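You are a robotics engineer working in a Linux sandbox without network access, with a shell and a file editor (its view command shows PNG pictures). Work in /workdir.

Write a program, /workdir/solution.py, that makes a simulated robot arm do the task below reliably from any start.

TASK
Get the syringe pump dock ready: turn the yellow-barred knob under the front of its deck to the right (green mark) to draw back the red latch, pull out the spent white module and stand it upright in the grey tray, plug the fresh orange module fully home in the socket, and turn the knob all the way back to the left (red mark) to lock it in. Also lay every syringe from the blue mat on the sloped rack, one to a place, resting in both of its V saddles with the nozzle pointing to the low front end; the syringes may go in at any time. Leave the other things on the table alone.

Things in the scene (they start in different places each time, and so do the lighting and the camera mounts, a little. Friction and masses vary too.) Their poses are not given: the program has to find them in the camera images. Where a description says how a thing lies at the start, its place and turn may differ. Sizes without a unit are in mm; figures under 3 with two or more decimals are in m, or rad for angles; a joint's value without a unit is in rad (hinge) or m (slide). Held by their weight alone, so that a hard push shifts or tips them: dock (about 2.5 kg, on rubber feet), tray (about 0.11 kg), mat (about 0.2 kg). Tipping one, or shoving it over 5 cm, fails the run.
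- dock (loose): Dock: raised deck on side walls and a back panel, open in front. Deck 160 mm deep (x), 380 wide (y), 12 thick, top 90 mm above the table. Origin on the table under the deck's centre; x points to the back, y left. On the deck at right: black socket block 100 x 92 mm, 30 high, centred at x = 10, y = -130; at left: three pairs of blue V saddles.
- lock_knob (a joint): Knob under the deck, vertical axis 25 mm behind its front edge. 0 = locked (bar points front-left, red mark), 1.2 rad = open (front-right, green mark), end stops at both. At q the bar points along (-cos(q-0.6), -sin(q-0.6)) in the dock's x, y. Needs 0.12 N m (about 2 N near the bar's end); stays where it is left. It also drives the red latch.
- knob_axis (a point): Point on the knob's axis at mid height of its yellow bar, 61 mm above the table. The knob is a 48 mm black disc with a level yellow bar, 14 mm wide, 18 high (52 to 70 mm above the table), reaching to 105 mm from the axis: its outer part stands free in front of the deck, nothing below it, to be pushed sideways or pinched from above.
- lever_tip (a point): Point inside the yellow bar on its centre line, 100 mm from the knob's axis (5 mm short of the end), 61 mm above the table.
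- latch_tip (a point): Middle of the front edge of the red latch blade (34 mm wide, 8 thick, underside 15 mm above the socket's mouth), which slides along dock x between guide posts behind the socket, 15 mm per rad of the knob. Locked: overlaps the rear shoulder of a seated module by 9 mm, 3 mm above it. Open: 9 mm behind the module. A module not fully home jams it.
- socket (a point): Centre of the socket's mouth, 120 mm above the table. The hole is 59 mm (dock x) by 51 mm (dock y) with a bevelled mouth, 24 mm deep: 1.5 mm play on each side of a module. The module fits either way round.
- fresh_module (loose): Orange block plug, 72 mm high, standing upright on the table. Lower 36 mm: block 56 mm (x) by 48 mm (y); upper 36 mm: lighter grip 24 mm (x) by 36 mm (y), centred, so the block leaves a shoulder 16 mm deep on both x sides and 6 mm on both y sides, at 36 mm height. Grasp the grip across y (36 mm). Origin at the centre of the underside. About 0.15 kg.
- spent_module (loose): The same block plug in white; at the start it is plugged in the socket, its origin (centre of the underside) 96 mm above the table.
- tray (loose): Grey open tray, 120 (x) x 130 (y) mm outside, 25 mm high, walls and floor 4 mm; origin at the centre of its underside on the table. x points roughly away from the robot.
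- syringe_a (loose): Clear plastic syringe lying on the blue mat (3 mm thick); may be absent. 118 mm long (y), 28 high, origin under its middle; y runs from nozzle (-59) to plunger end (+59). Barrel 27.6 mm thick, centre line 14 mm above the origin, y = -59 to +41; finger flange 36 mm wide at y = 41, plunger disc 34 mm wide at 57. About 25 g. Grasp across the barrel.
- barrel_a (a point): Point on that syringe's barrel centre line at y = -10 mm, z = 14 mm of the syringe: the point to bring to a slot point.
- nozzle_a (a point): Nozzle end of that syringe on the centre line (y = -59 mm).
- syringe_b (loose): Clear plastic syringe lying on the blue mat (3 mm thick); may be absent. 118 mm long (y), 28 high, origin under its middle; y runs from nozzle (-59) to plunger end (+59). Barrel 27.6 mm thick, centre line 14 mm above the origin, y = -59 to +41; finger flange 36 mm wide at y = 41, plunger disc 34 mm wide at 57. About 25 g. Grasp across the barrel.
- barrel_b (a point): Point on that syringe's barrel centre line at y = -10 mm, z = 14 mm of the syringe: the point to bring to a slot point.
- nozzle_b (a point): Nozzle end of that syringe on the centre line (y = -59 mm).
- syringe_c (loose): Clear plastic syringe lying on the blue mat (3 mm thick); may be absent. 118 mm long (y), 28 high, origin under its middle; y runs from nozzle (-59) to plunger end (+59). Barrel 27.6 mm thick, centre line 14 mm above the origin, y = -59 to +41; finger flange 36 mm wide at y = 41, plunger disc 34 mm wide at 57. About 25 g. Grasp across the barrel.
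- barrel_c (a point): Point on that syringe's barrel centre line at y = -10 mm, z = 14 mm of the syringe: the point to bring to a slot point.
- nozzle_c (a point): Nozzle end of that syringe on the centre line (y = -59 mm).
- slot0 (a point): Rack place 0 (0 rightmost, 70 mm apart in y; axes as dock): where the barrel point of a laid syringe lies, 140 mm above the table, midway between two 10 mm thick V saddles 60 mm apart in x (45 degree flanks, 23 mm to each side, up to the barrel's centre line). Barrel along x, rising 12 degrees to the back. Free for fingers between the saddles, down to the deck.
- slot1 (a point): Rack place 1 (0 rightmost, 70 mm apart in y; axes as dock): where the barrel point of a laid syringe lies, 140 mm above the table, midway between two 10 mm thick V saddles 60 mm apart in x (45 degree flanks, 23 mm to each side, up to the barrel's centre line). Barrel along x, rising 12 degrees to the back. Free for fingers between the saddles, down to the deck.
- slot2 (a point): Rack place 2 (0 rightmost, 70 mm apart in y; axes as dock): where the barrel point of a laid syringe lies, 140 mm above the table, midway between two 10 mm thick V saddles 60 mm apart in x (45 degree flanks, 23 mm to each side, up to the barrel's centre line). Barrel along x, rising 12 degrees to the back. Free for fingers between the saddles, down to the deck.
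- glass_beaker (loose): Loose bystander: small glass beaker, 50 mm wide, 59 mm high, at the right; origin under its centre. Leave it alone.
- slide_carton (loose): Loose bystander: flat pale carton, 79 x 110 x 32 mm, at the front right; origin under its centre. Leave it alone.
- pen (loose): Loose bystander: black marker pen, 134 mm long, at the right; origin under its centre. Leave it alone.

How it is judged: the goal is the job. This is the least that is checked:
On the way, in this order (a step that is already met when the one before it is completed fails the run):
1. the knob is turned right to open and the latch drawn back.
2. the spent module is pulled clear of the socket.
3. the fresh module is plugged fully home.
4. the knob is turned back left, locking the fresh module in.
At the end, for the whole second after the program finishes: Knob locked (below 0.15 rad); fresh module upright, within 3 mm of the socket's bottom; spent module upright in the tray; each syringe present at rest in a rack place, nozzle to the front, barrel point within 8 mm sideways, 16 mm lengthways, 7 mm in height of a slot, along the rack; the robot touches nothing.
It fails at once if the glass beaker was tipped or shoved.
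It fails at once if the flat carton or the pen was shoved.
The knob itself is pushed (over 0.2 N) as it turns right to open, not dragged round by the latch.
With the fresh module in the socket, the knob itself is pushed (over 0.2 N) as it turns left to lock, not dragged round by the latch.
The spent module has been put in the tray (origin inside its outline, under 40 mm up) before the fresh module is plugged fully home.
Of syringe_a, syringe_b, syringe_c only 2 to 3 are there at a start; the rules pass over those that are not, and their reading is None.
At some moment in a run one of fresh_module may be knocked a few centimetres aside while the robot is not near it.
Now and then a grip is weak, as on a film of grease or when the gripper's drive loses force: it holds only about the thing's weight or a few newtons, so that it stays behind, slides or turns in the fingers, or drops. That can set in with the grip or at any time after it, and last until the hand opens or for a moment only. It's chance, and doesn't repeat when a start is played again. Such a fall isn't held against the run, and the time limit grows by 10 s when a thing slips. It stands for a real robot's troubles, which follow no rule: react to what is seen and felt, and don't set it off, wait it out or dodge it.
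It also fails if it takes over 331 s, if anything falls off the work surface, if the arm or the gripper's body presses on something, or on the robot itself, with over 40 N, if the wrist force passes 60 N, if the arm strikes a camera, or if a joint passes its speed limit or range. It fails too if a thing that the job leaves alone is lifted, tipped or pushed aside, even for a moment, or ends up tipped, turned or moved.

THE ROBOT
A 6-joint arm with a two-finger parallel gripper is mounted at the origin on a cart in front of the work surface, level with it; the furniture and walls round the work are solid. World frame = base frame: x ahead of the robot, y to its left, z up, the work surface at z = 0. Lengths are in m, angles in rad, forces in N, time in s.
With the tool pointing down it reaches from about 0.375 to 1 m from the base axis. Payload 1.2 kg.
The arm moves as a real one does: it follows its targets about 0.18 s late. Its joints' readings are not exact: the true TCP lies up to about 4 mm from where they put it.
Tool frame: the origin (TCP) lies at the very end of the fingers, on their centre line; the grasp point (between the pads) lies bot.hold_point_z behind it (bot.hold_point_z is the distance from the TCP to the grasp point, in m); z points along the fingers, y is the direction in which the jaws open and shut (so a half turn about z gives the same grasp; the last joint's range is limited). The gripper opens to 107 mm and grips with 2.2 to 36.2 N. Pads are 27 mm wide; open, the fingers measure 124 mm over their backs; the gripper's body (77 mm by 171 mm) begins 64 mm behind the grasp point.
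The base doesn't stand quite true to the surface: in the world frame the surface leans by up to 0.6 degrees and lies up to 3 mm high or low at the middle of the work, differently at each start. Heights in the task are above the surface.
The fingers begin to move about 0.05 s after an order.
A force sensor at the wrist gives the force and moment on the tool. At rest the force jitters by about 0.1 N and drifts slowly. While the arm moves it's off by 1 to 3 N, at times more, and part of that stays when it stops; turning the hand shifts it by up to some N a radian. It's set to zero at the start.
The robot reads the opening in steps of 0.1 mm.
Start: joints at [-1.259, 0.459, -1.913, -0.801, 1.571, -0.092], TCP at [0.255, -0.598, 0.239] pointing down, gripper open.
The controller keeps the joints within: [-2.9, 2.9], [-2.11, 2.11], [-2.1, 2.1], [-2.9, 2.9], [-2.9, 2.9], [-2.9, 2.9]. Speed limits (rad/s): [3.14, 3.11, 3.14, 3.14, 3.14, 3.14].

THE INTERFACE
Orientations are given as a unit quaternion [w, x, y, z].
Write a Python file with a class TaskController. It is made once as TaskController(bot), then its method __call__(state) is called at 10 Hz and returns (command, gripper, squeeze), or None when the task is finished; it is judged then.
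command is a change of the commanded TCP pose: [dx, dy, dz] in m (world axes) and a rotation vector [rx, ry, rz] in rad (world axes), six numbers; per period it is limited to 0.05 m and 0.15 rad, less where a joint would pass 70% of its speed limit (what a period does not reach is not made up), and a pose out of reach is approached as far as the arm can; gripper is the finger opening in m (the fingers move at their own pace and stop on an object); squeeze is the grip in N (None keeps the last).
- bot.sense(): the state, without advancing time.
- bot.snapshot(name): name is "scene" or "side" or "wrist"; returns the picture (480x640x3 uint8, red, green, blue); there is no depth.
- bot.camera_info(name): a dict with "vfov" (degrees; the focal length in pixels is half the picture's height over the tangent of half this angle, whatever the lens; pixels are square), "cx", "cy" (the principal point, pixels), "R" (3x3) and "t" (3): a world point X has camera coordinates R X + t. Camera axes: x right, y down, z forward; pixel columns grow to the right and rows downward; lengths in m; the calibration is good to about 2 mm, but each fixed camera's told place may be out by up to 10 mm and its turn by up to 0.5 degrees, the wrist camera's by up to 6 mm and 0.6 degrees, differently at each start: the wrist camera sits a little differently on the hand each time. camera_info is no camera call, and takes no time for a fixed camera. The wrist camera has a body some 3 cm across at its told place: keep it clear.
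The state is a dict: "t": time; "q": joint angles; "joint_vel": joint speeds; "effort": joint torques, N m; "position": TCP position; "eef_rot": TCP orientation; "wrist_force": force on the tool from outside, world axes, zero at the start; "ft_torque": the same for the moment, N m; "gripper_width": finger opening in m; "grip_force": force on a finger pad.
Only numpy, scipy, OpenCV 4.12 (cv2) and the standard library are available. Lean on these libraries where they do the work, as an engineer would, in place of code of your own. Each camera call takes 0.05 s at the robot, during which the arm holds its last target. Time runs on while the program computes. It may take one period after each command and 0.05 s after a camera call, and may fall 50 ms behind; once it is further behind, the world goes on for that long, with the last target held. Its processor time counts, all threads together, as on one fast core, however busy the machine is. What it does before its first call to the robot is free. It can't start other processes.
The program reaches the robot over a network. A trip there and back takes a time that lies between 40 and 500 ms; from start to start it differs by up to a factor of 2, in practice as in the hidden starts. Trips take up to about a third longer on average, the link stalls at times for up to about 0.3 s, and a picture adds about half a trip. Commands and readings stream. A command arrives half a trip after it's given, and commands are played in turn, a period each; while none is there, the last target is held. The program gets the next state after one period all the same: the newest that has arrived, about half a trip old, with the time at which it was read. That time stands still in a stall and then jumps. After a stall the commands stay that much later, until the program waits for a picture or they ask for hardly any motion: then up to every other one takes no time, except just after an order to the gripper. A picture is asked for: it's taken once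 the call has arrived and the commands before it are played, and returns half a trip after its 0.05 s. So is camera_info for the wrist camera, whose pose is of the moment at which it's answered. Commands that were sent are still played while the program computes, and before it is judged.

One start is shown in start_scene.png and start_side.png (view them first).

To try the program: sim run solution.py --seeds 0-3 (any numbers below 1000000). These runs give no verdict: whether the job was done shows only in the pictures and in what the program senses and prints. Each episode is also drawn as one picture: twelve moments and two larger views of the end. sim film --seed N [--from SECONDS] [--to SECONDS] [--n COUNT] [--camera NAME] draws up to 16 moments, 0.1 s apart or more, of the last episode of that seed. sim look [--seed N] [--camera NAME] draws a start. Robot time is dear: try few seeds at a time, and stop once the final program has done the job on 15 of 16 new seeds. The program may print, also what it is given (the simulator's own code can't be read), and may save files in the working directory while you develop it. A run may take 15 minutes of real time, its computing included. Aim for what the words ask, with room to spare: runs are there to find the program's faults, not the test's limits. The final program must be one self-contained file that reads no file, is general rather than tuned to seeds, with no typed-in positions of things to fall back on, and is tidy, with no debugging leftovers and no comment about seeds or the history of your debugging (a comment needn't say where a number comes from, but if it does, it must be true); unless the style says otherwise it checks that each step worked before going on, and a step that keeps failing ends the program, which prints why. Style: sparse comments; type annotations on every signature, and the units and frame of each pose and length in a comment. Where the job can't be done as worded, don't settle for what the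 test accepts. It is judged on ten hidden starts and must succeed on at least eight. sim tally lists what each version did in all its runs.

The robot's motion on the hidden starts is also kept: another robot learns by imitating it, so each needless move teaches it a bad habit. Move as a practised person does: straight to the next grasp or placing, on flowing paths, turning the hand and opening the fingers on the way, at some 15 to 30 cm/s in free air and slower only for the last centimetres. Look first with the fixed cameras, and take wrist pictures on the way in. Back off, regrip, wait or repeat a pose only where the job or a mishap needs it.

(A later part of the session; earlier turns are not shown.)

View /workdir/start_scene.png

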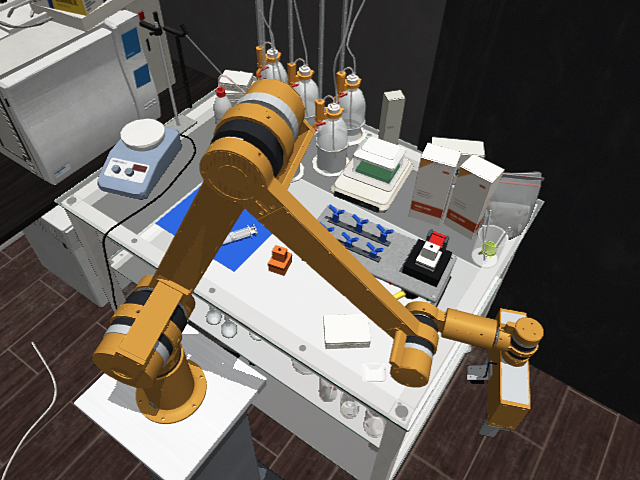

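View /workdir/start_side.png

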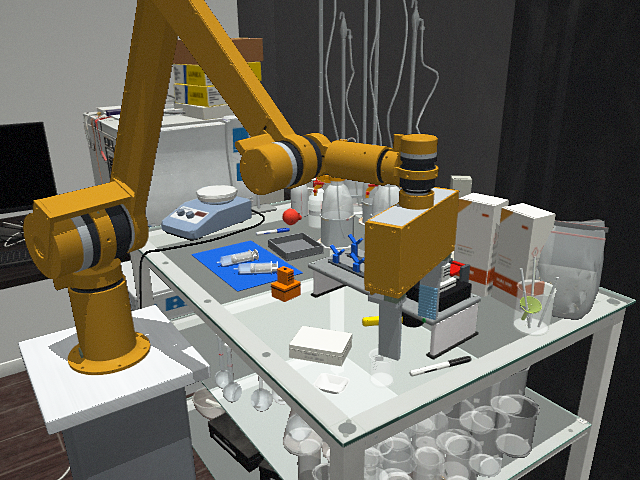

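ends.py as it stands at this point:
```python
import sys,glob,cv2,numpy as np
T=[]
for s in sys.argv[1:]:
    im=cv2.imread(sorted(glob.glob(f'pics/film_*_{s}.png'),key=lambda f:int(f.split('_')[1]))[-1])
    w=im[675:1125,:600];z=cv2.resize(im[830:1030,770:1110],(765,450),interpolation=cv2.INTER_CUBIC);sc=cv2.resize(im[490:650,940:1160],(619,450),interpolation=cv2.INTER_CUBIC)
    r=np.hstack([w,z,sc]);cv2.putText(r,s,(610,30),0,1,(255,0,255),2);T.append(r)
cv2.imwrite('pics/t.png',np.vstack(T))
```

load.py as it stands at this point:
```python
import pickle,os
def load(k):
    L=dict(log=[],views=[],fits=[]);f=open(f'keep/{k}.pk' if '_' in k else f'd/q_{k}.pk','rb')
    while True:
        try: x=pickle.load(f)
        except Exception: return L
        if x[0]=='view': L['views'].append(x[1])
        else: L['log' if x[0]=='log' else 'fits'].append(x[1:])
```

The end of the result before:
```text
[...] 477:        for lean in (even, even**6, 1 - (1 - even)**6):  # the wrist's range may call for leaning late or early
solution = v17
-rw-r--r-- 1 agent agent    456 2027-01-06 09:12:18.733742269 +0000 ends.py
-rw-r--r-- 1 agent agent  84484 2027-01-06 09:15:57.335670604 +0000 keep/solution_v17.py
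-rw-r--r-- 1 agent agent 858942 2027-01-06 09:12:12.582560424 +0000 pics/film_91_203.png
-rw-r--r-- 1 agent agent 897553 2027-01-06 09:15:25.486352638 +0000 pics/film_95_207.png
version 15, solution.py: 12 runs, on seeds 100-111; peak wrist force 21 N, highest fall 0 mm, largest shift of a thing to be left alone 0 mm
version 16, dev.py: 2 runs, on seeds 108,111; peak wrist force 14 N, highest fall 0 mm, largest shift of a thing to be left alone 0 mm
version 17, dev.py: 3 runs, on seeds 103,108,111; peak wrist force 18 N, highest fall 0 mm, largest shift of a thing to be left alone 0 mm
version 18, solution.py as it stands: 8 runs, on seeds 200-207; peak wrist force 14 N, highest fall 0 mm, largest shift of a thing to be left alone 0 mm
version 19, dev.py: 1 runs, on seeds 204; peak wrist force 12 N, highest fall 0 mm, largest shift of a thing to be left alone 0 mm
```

```bash
cd /workdir && timeout 270 sim run cand.py --seeds 204,300,301,302 | grep -v drawn | cut -c1-160; python3 ends.py 204 300 301 302
```

View /workdir/pics/t.png

```text
seed 204: ran (68.7 s, 2.17 s of it while the program computed)
  peaks (forces smoothed over 0.04 s; joint_speed as a share of its limit): {'wrist_N': 11.42, 'joint_speed': 0.49}
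  printed:
    Done: the dock is ready
seed 300: ran (78.3 s, 2.12 s of it while the program computed)
  peaks (forces smoothed over 0.04 s; joint_speed as a share of its limit): {'wrist_N': 10.37, 'joint_speed': 0.48}
  printed:
    Trouble with the fresh module: the grip went slack
    Trouble with the fresh module: the grip went slack
    Done: the dock is ready
seed 301: ran (58.32 s, 1.68 s of it while the program computed)
  peaks (forces smoothed over 0.04 s; joint_speed as a share of its limit): {'wrist_N': 9.71, 'joint_speed': 0.48}
  printed:
    Done: the dock is ready
seed 302: ran (68.53 s, 1.83 s of it while the program computed)
  peaks (forces smoothed over 0.04 s; joint_speed as a share of its limit): {'wrist_N': 11.09, 'joint_speed': 0.5}
  printed:
    Done: the dock is ready
4 run
```

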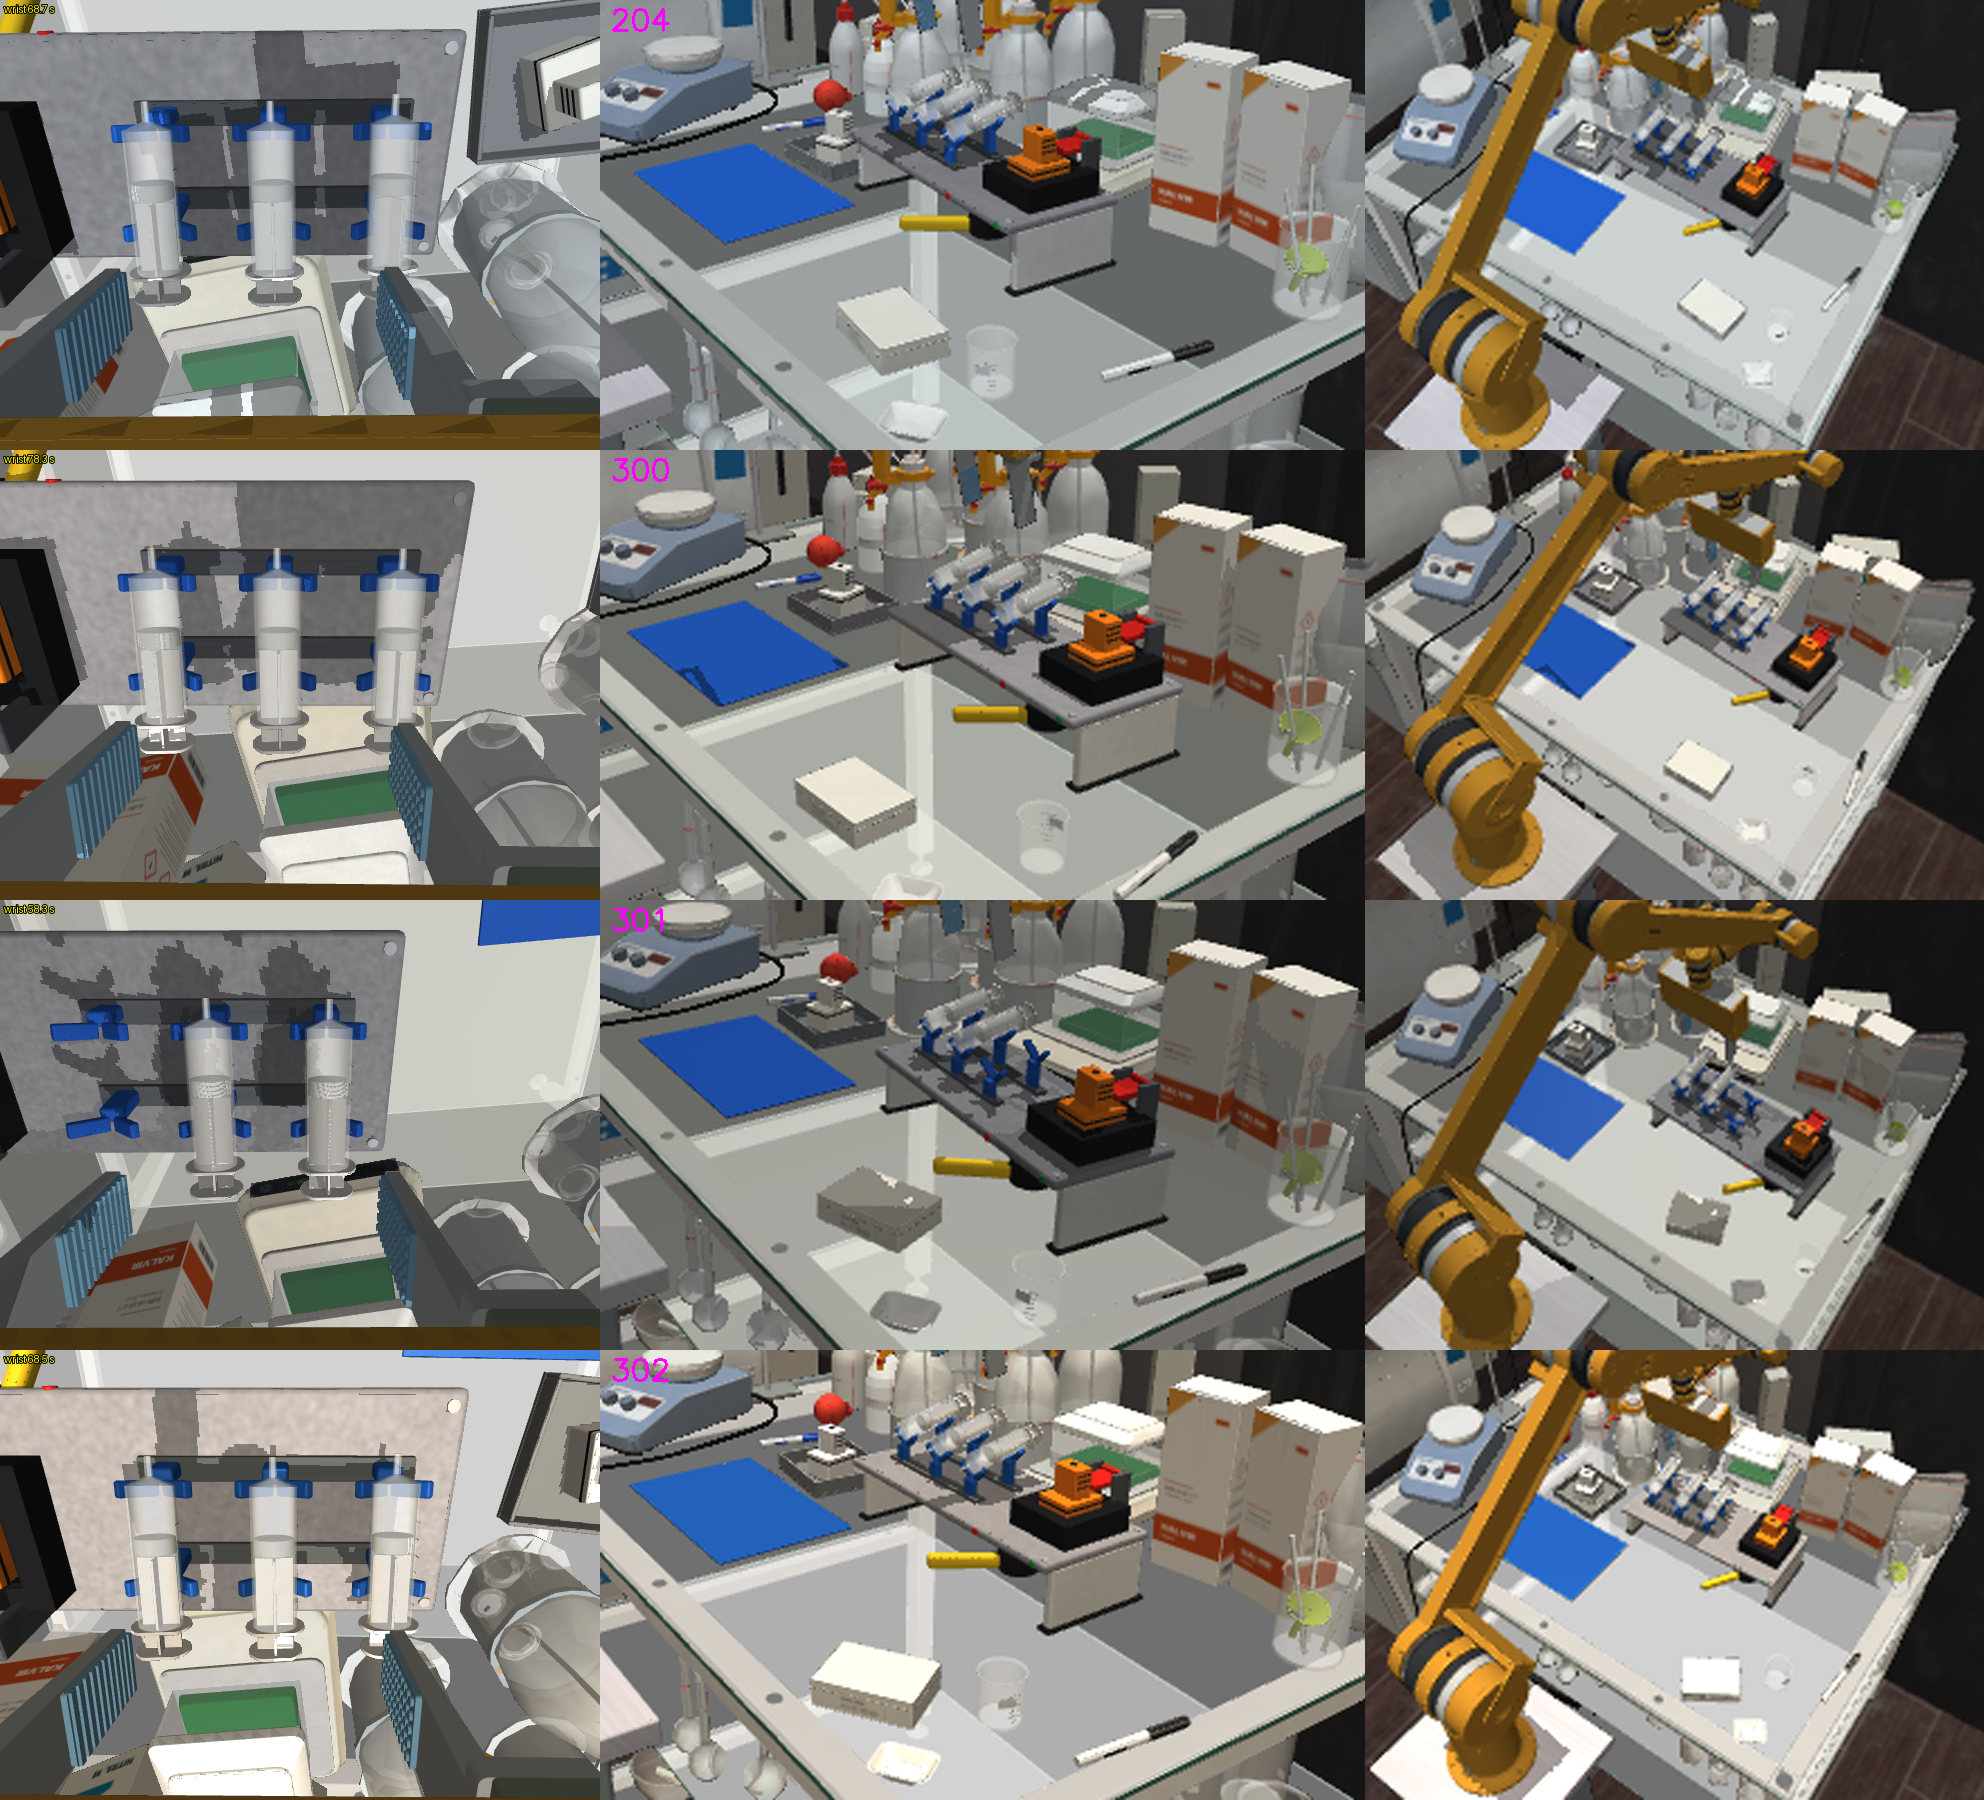

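```bash
cd /workdir && cp cand.py solution.py && timeout 300 sim run solution.py --seeds 303-306 | grep -v drawn | cut -c1-160; python3 ends.py 303 304 305 306
```

View /workdir/pics/t.png

```text
seed 303: ran (72.94 s, 2.33 s of it while the program computed)
  peaks (forces smoothed over 0.04 s; joint_speed as a share of its limit): {'wrist_N': 13.69, 'joint_speed': 0.48}
  printed:
    Done: the dock is ready
seed 304: ran (74.23 s, 2.16 s of it while the program computed)
  peaks (forces smoothed over 0.04 s; joint_speed as a share of its limit): {'wrist_N': 10.73, 'joint_speed': 0.47}
  printed:
    Trouble with the syringe: the grip went slack
    Trouble with the syringe: it is not where it was
    Done: the dock is ready
seed 305: ran (61.91 s, 2.04 s of it while the program computed)
  peaks (forces smoothed over 0.04 s; joint_speed as a share of its limit): {'wrist_N': 16.47, 'joint_speed': 0.51}
  printed:
    Done: the dock is ready
seed 306: ran (62.79 s, 2.11 s of it while the program computed)
  peaks (forces smoothed over 0.04 s; joint_speed as a share of its limit): {'wrist_N': 22.52, 'joint_speed': 0.48}
  printed:
    Done: the dock is ready
4 run
```

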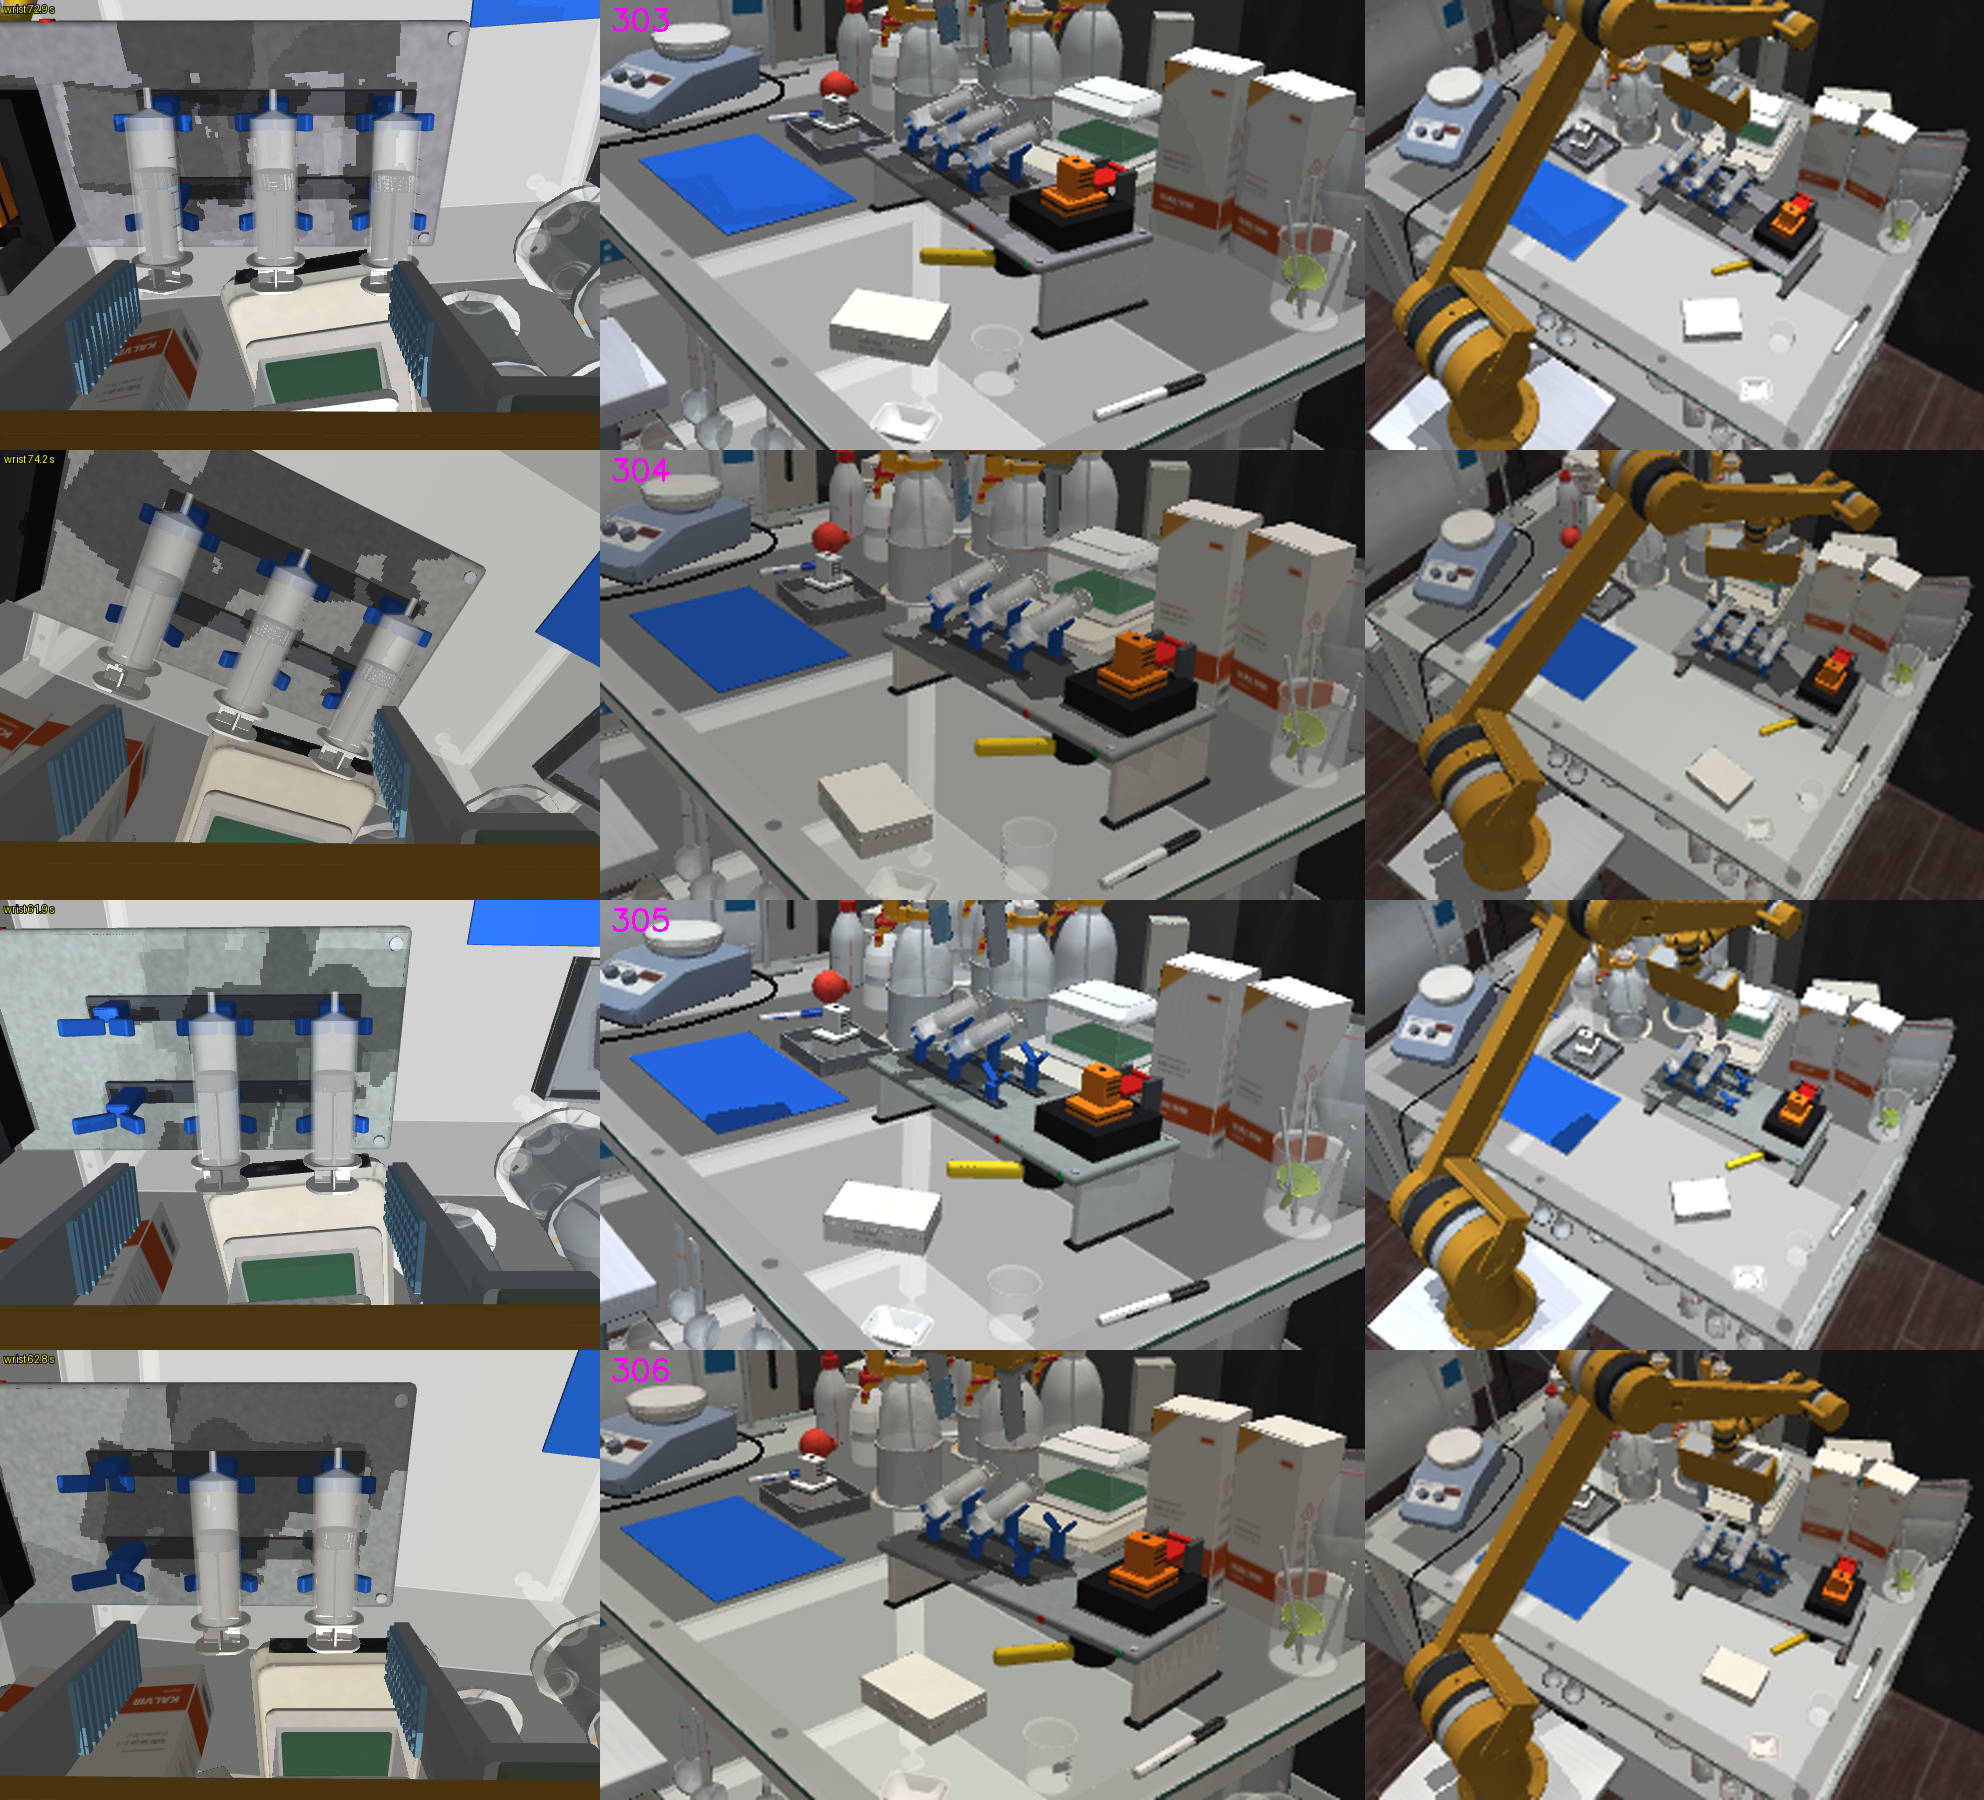

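```bash
cd /workdir && timeout 230 sim run solution.py --seeds 307-311 | grep -v drawn | cut -c1-160; python3 ends.py 307 308 309 310 311
```

View /workdir/pics/t.png

```text
seed 307: ran (72.18 s, 2.18 s of it while the program computed)
  peaks (forces smoothed over 0.04 s; joint_speed as a share of its limit): {'wrist_N': 11.97, 'joint_speed': 0.49}
  printed:
    Done: the dock is ready
seed 308: ran (74.88 s, 2.58 s of it while the program computed)
  peaks (forces smoothed over 0.04 s; joint_speed as a share of its limit): {'wrist_N': 12.38, 'joint_speed': 0.47}
  printed:
    Done: the dock is ready
seed 309: ran (69.01 s, 1.96 s of it while the program computed)
  peaks (forces smoothed over 0.04 s; joint_speed as a share of its limit): {'wrist_N': 12.16, 'joint_speed': 0.53}
  printed:
    Trouble with the fresh module: the grip went slack
    Trouble with the syringe: it is not where it was
    Done: the dock is ready
seed 310: ran (73.98 s, 3.04 s of it while the program computed)
  peaks (forces smoothed over 0.04 s; joint_speed as a share of its limit): {'wrist_N': 13.37, 'joint_speed': 0.48}
  printed:
    Done: the dock is ready
Traceback (most recent call last):
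  File "/workdir/ends.py", line 4, in <module>
    im=cv2.imread(sorted(glob.glob(f'pics/film_*_{s}.png'),key=lambda f:int(f.split('_')[1]))[-1])
                  ~~~~~~~~~~~~~~~~~~~~~~~~~~~~~~~~~~~~~~~~~~~~~~~~~~~~~~~~~~~~~~~~~~~~~~~~~~~^^^^
IndexError: list index out of range
```

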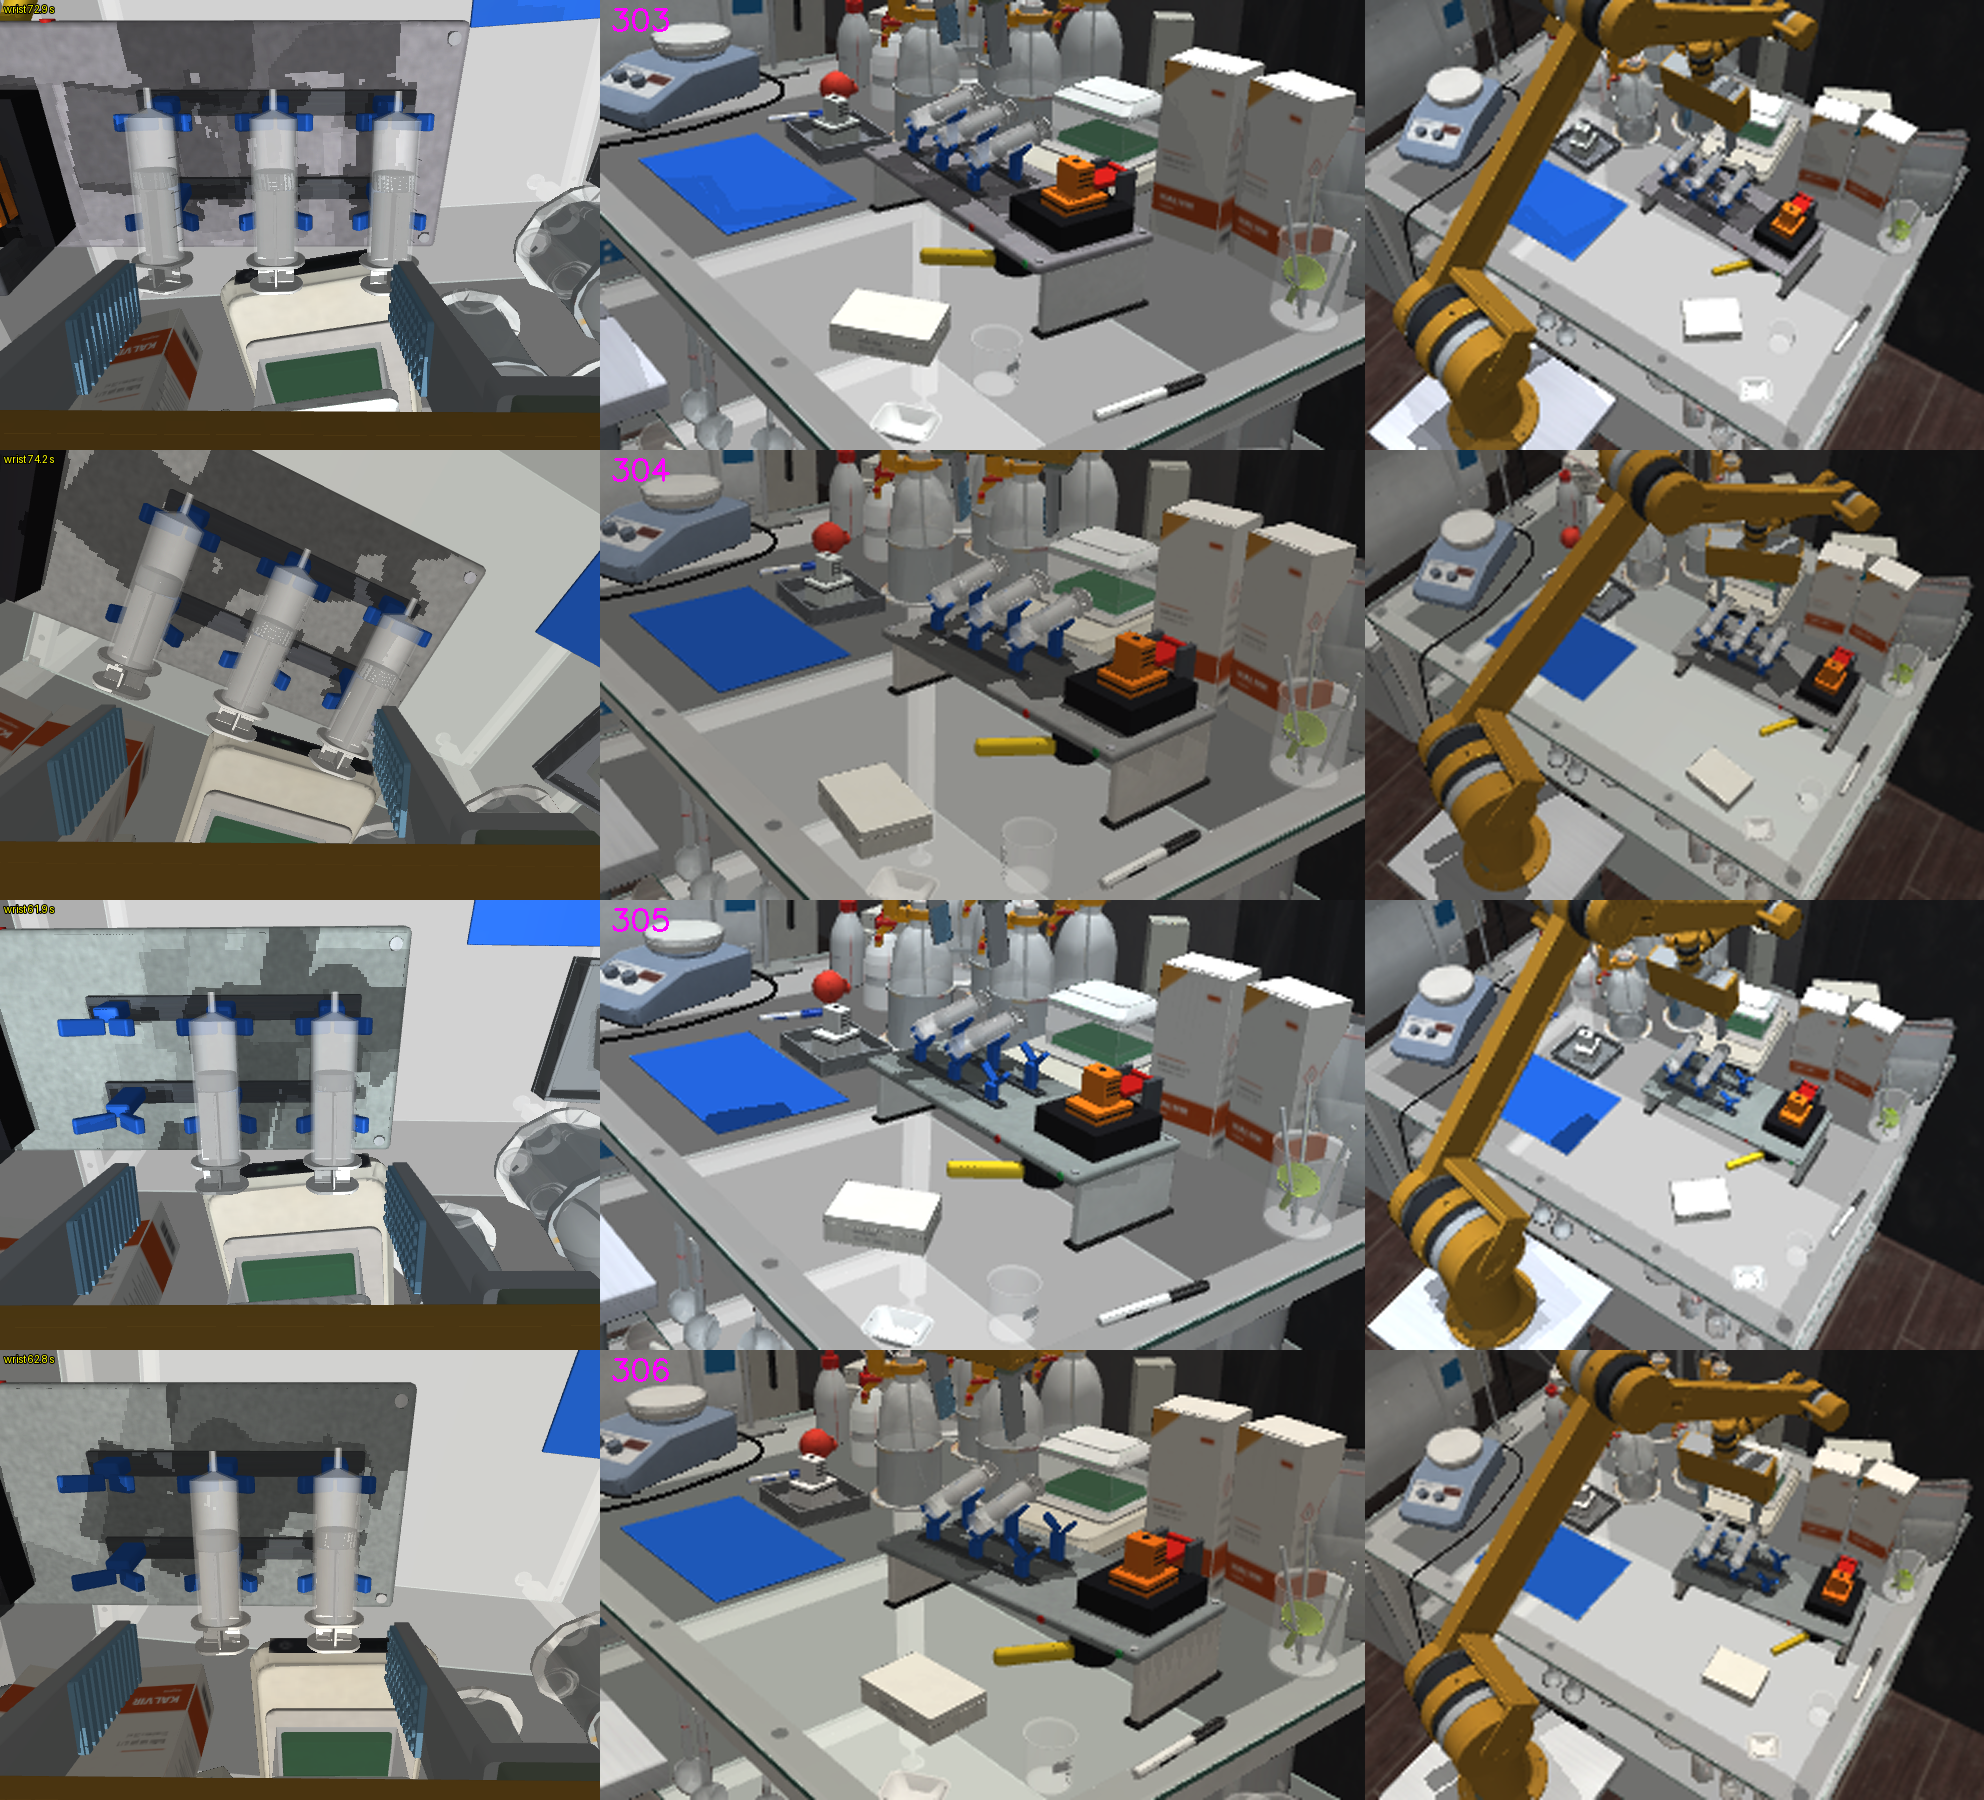

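```bash
cd /workdir && rm -f pics/t.png; ls pics | grep -E "_3(07|08|09|10|11)\.png"; python3 ends.py 307 308 309 310 2>/dev/null || { for s in 307 308 309 310; do timeout 18 sim film --seed $s --from 68.5 --n 2 --camera side; done; python3 -c "
import glob,cv2,numpy as np
T=[]
for s in (307,308,309,310):
    for f in glob.glob(f'pics/part_*_{s}.png'):
        im=cv2.imread(f);im=cv2.resize(im,(1600,im.shape[0]*1600//im.shape[1]));cv2.putText(im,str(s),(10,70),0,1,(255,0,255),2);T.append(im)
cv2.imwrite('pics/t.png',np.vstack(T))"; }; cmp cand.py solution.py && python3 -m pyflakes solution.py && echo clean; grep -n -i -E "seed|debug|pickle|open\(" solution.py; timeout 15 sim tally | tail -3
```

View /workdir/pics/t.png

```text
picture: /workdir/pics/part_7_307.png
picture: /workdir/pics/part_8_308.png
picture: /workdir/pics/part_9_309.png
picture: /workdir/pics/part_10_310.png
clean
version 18, solution.py: 8 runs, on seeds 200-207; peak wrist force 14 N, highest fall 0 mm, largest shift of a thing to be left alone 0 mm
version 19, dev.py: 1 runs, on seeds 204; peak wrist force 12 N, highest fall 0 mm, largest shift of a thing to be left alone 0 mm
version 20, solution.py as it stands: 13 runs, on seeds 204,300-311; peak wrist force 22 N, highest fall 0 mm, largest shift of a thing to be left alone 0 mm
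```

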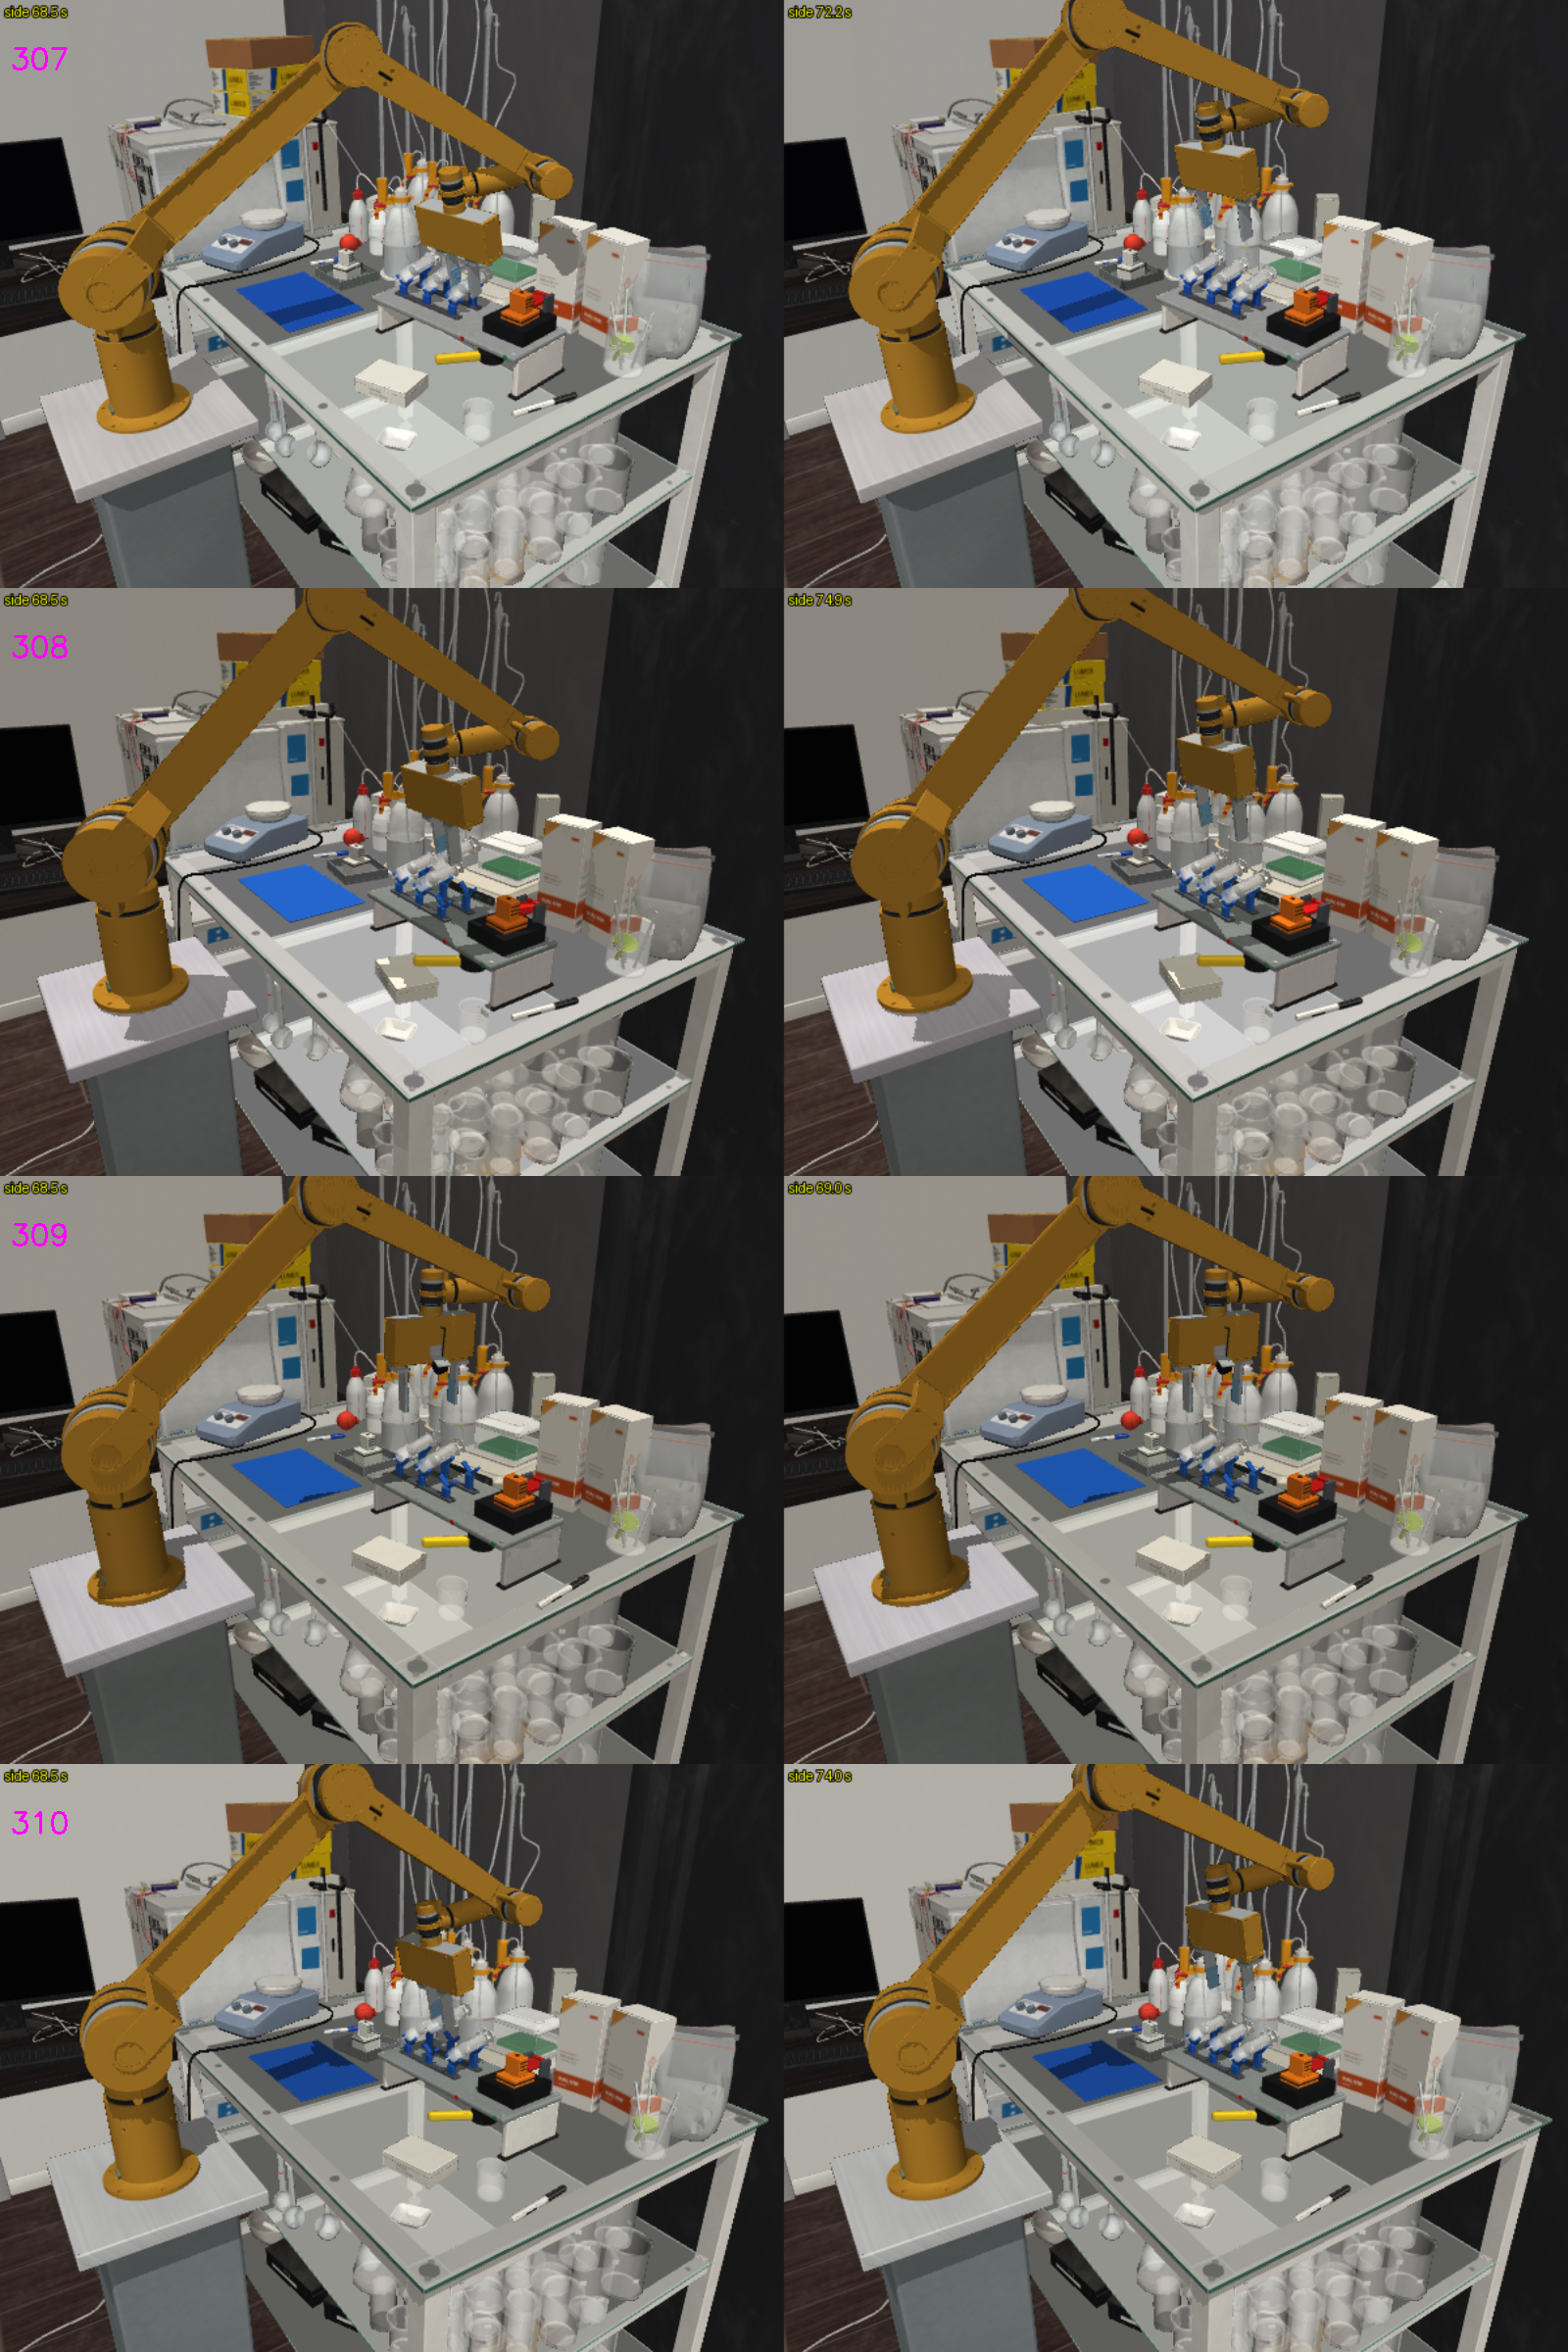

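```bash
cd /workdir && rm -f pics/t.png; timeout 25 sim film --seed 311 --n 4 --camera side; cp pics/part_*_311.png pics/t.png
```

View /workdir/pics/t.png

```text
picture: /workdir/pics/part_11_311.png
```

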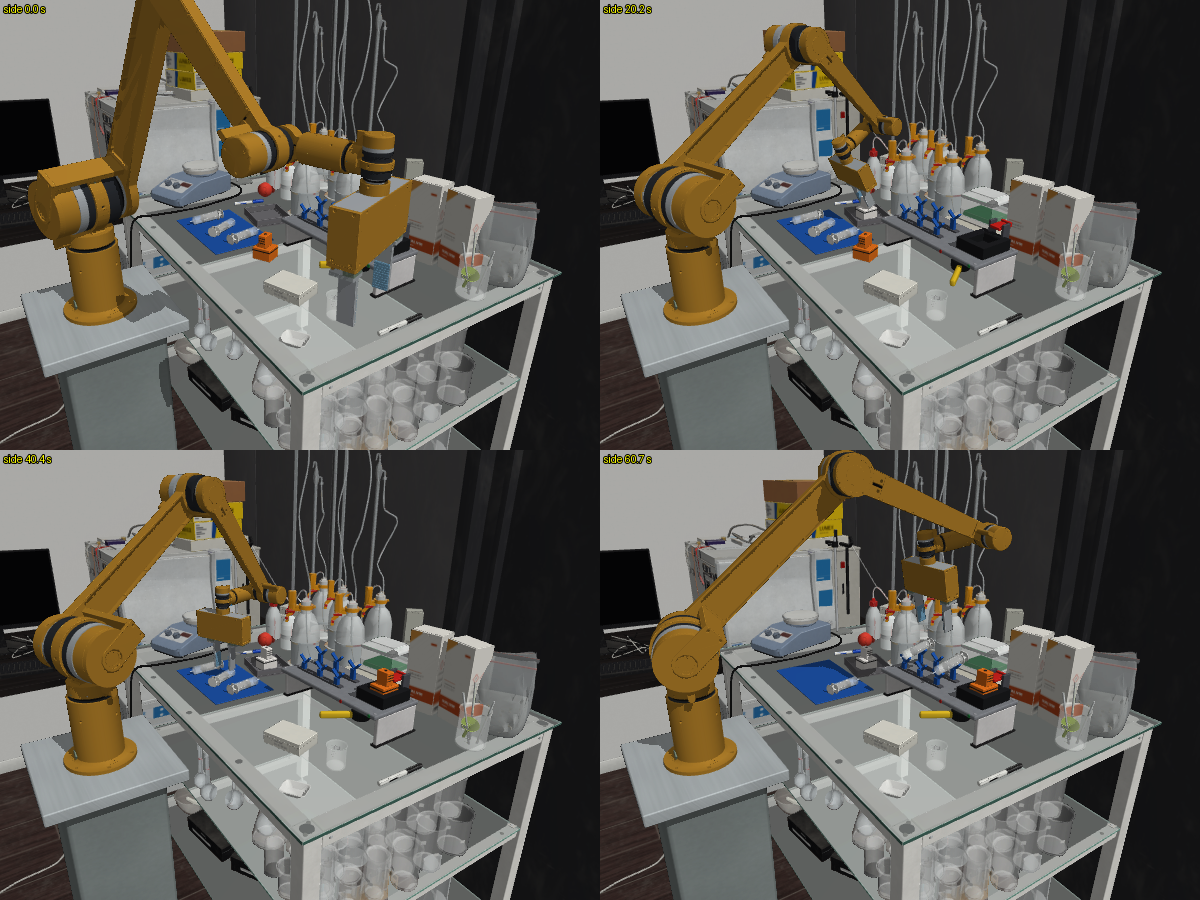

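```bash
cd /workdir && cat solution.py hook.py > dev.py; timeout 130 sim run dev.py --seeds 311 > o; grep -E "seed|survey_loose|sight syr|inspect|Done|Stopped|Trouble|q_" o | cut -c1-200
```

```bash
cd /workdir && f=$(ls -t d/q_*.pk | head -1); ls -l $f; timeout 15 python3 -c "
from load import load
import numpy as np
L=load('$f'[4:8]);print('last t',L['log'][-1][0]['t'],np.round(L['log'][-1][0]['position'],3))
for i in sorted({f[0] for f in L['fits'] if len(f[3])==6 and f[3][0][2]=='clear'}):
    print(round(L['views'][i]['st']['t'],1),[(np.round(f[1][:2,3],2).tolist(),round(float(f[2]),2)) for f in L['fits'] if f[0]==i and len(f[3])==6 and f[2]>.45][::2])
"; cmp cand.py solution.py && echo unchanged
```

```text
-rw-r--r-- 1 agent agent 17300005 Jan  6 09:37 d/q_1745.pk
last t 64.3 [0.457 0.266 0.104]
20.3 [([0.43, 0.24], 0.9), ([0.42, 0.23], 0.69), ([0.42, 0.34], 0.94)]
48.4 [([0.42, 0.34], 0.72), ([0.44, 0.24], 0.8)]
60.8 [([0.42, 0.34], 0.73)]
unchanged
```

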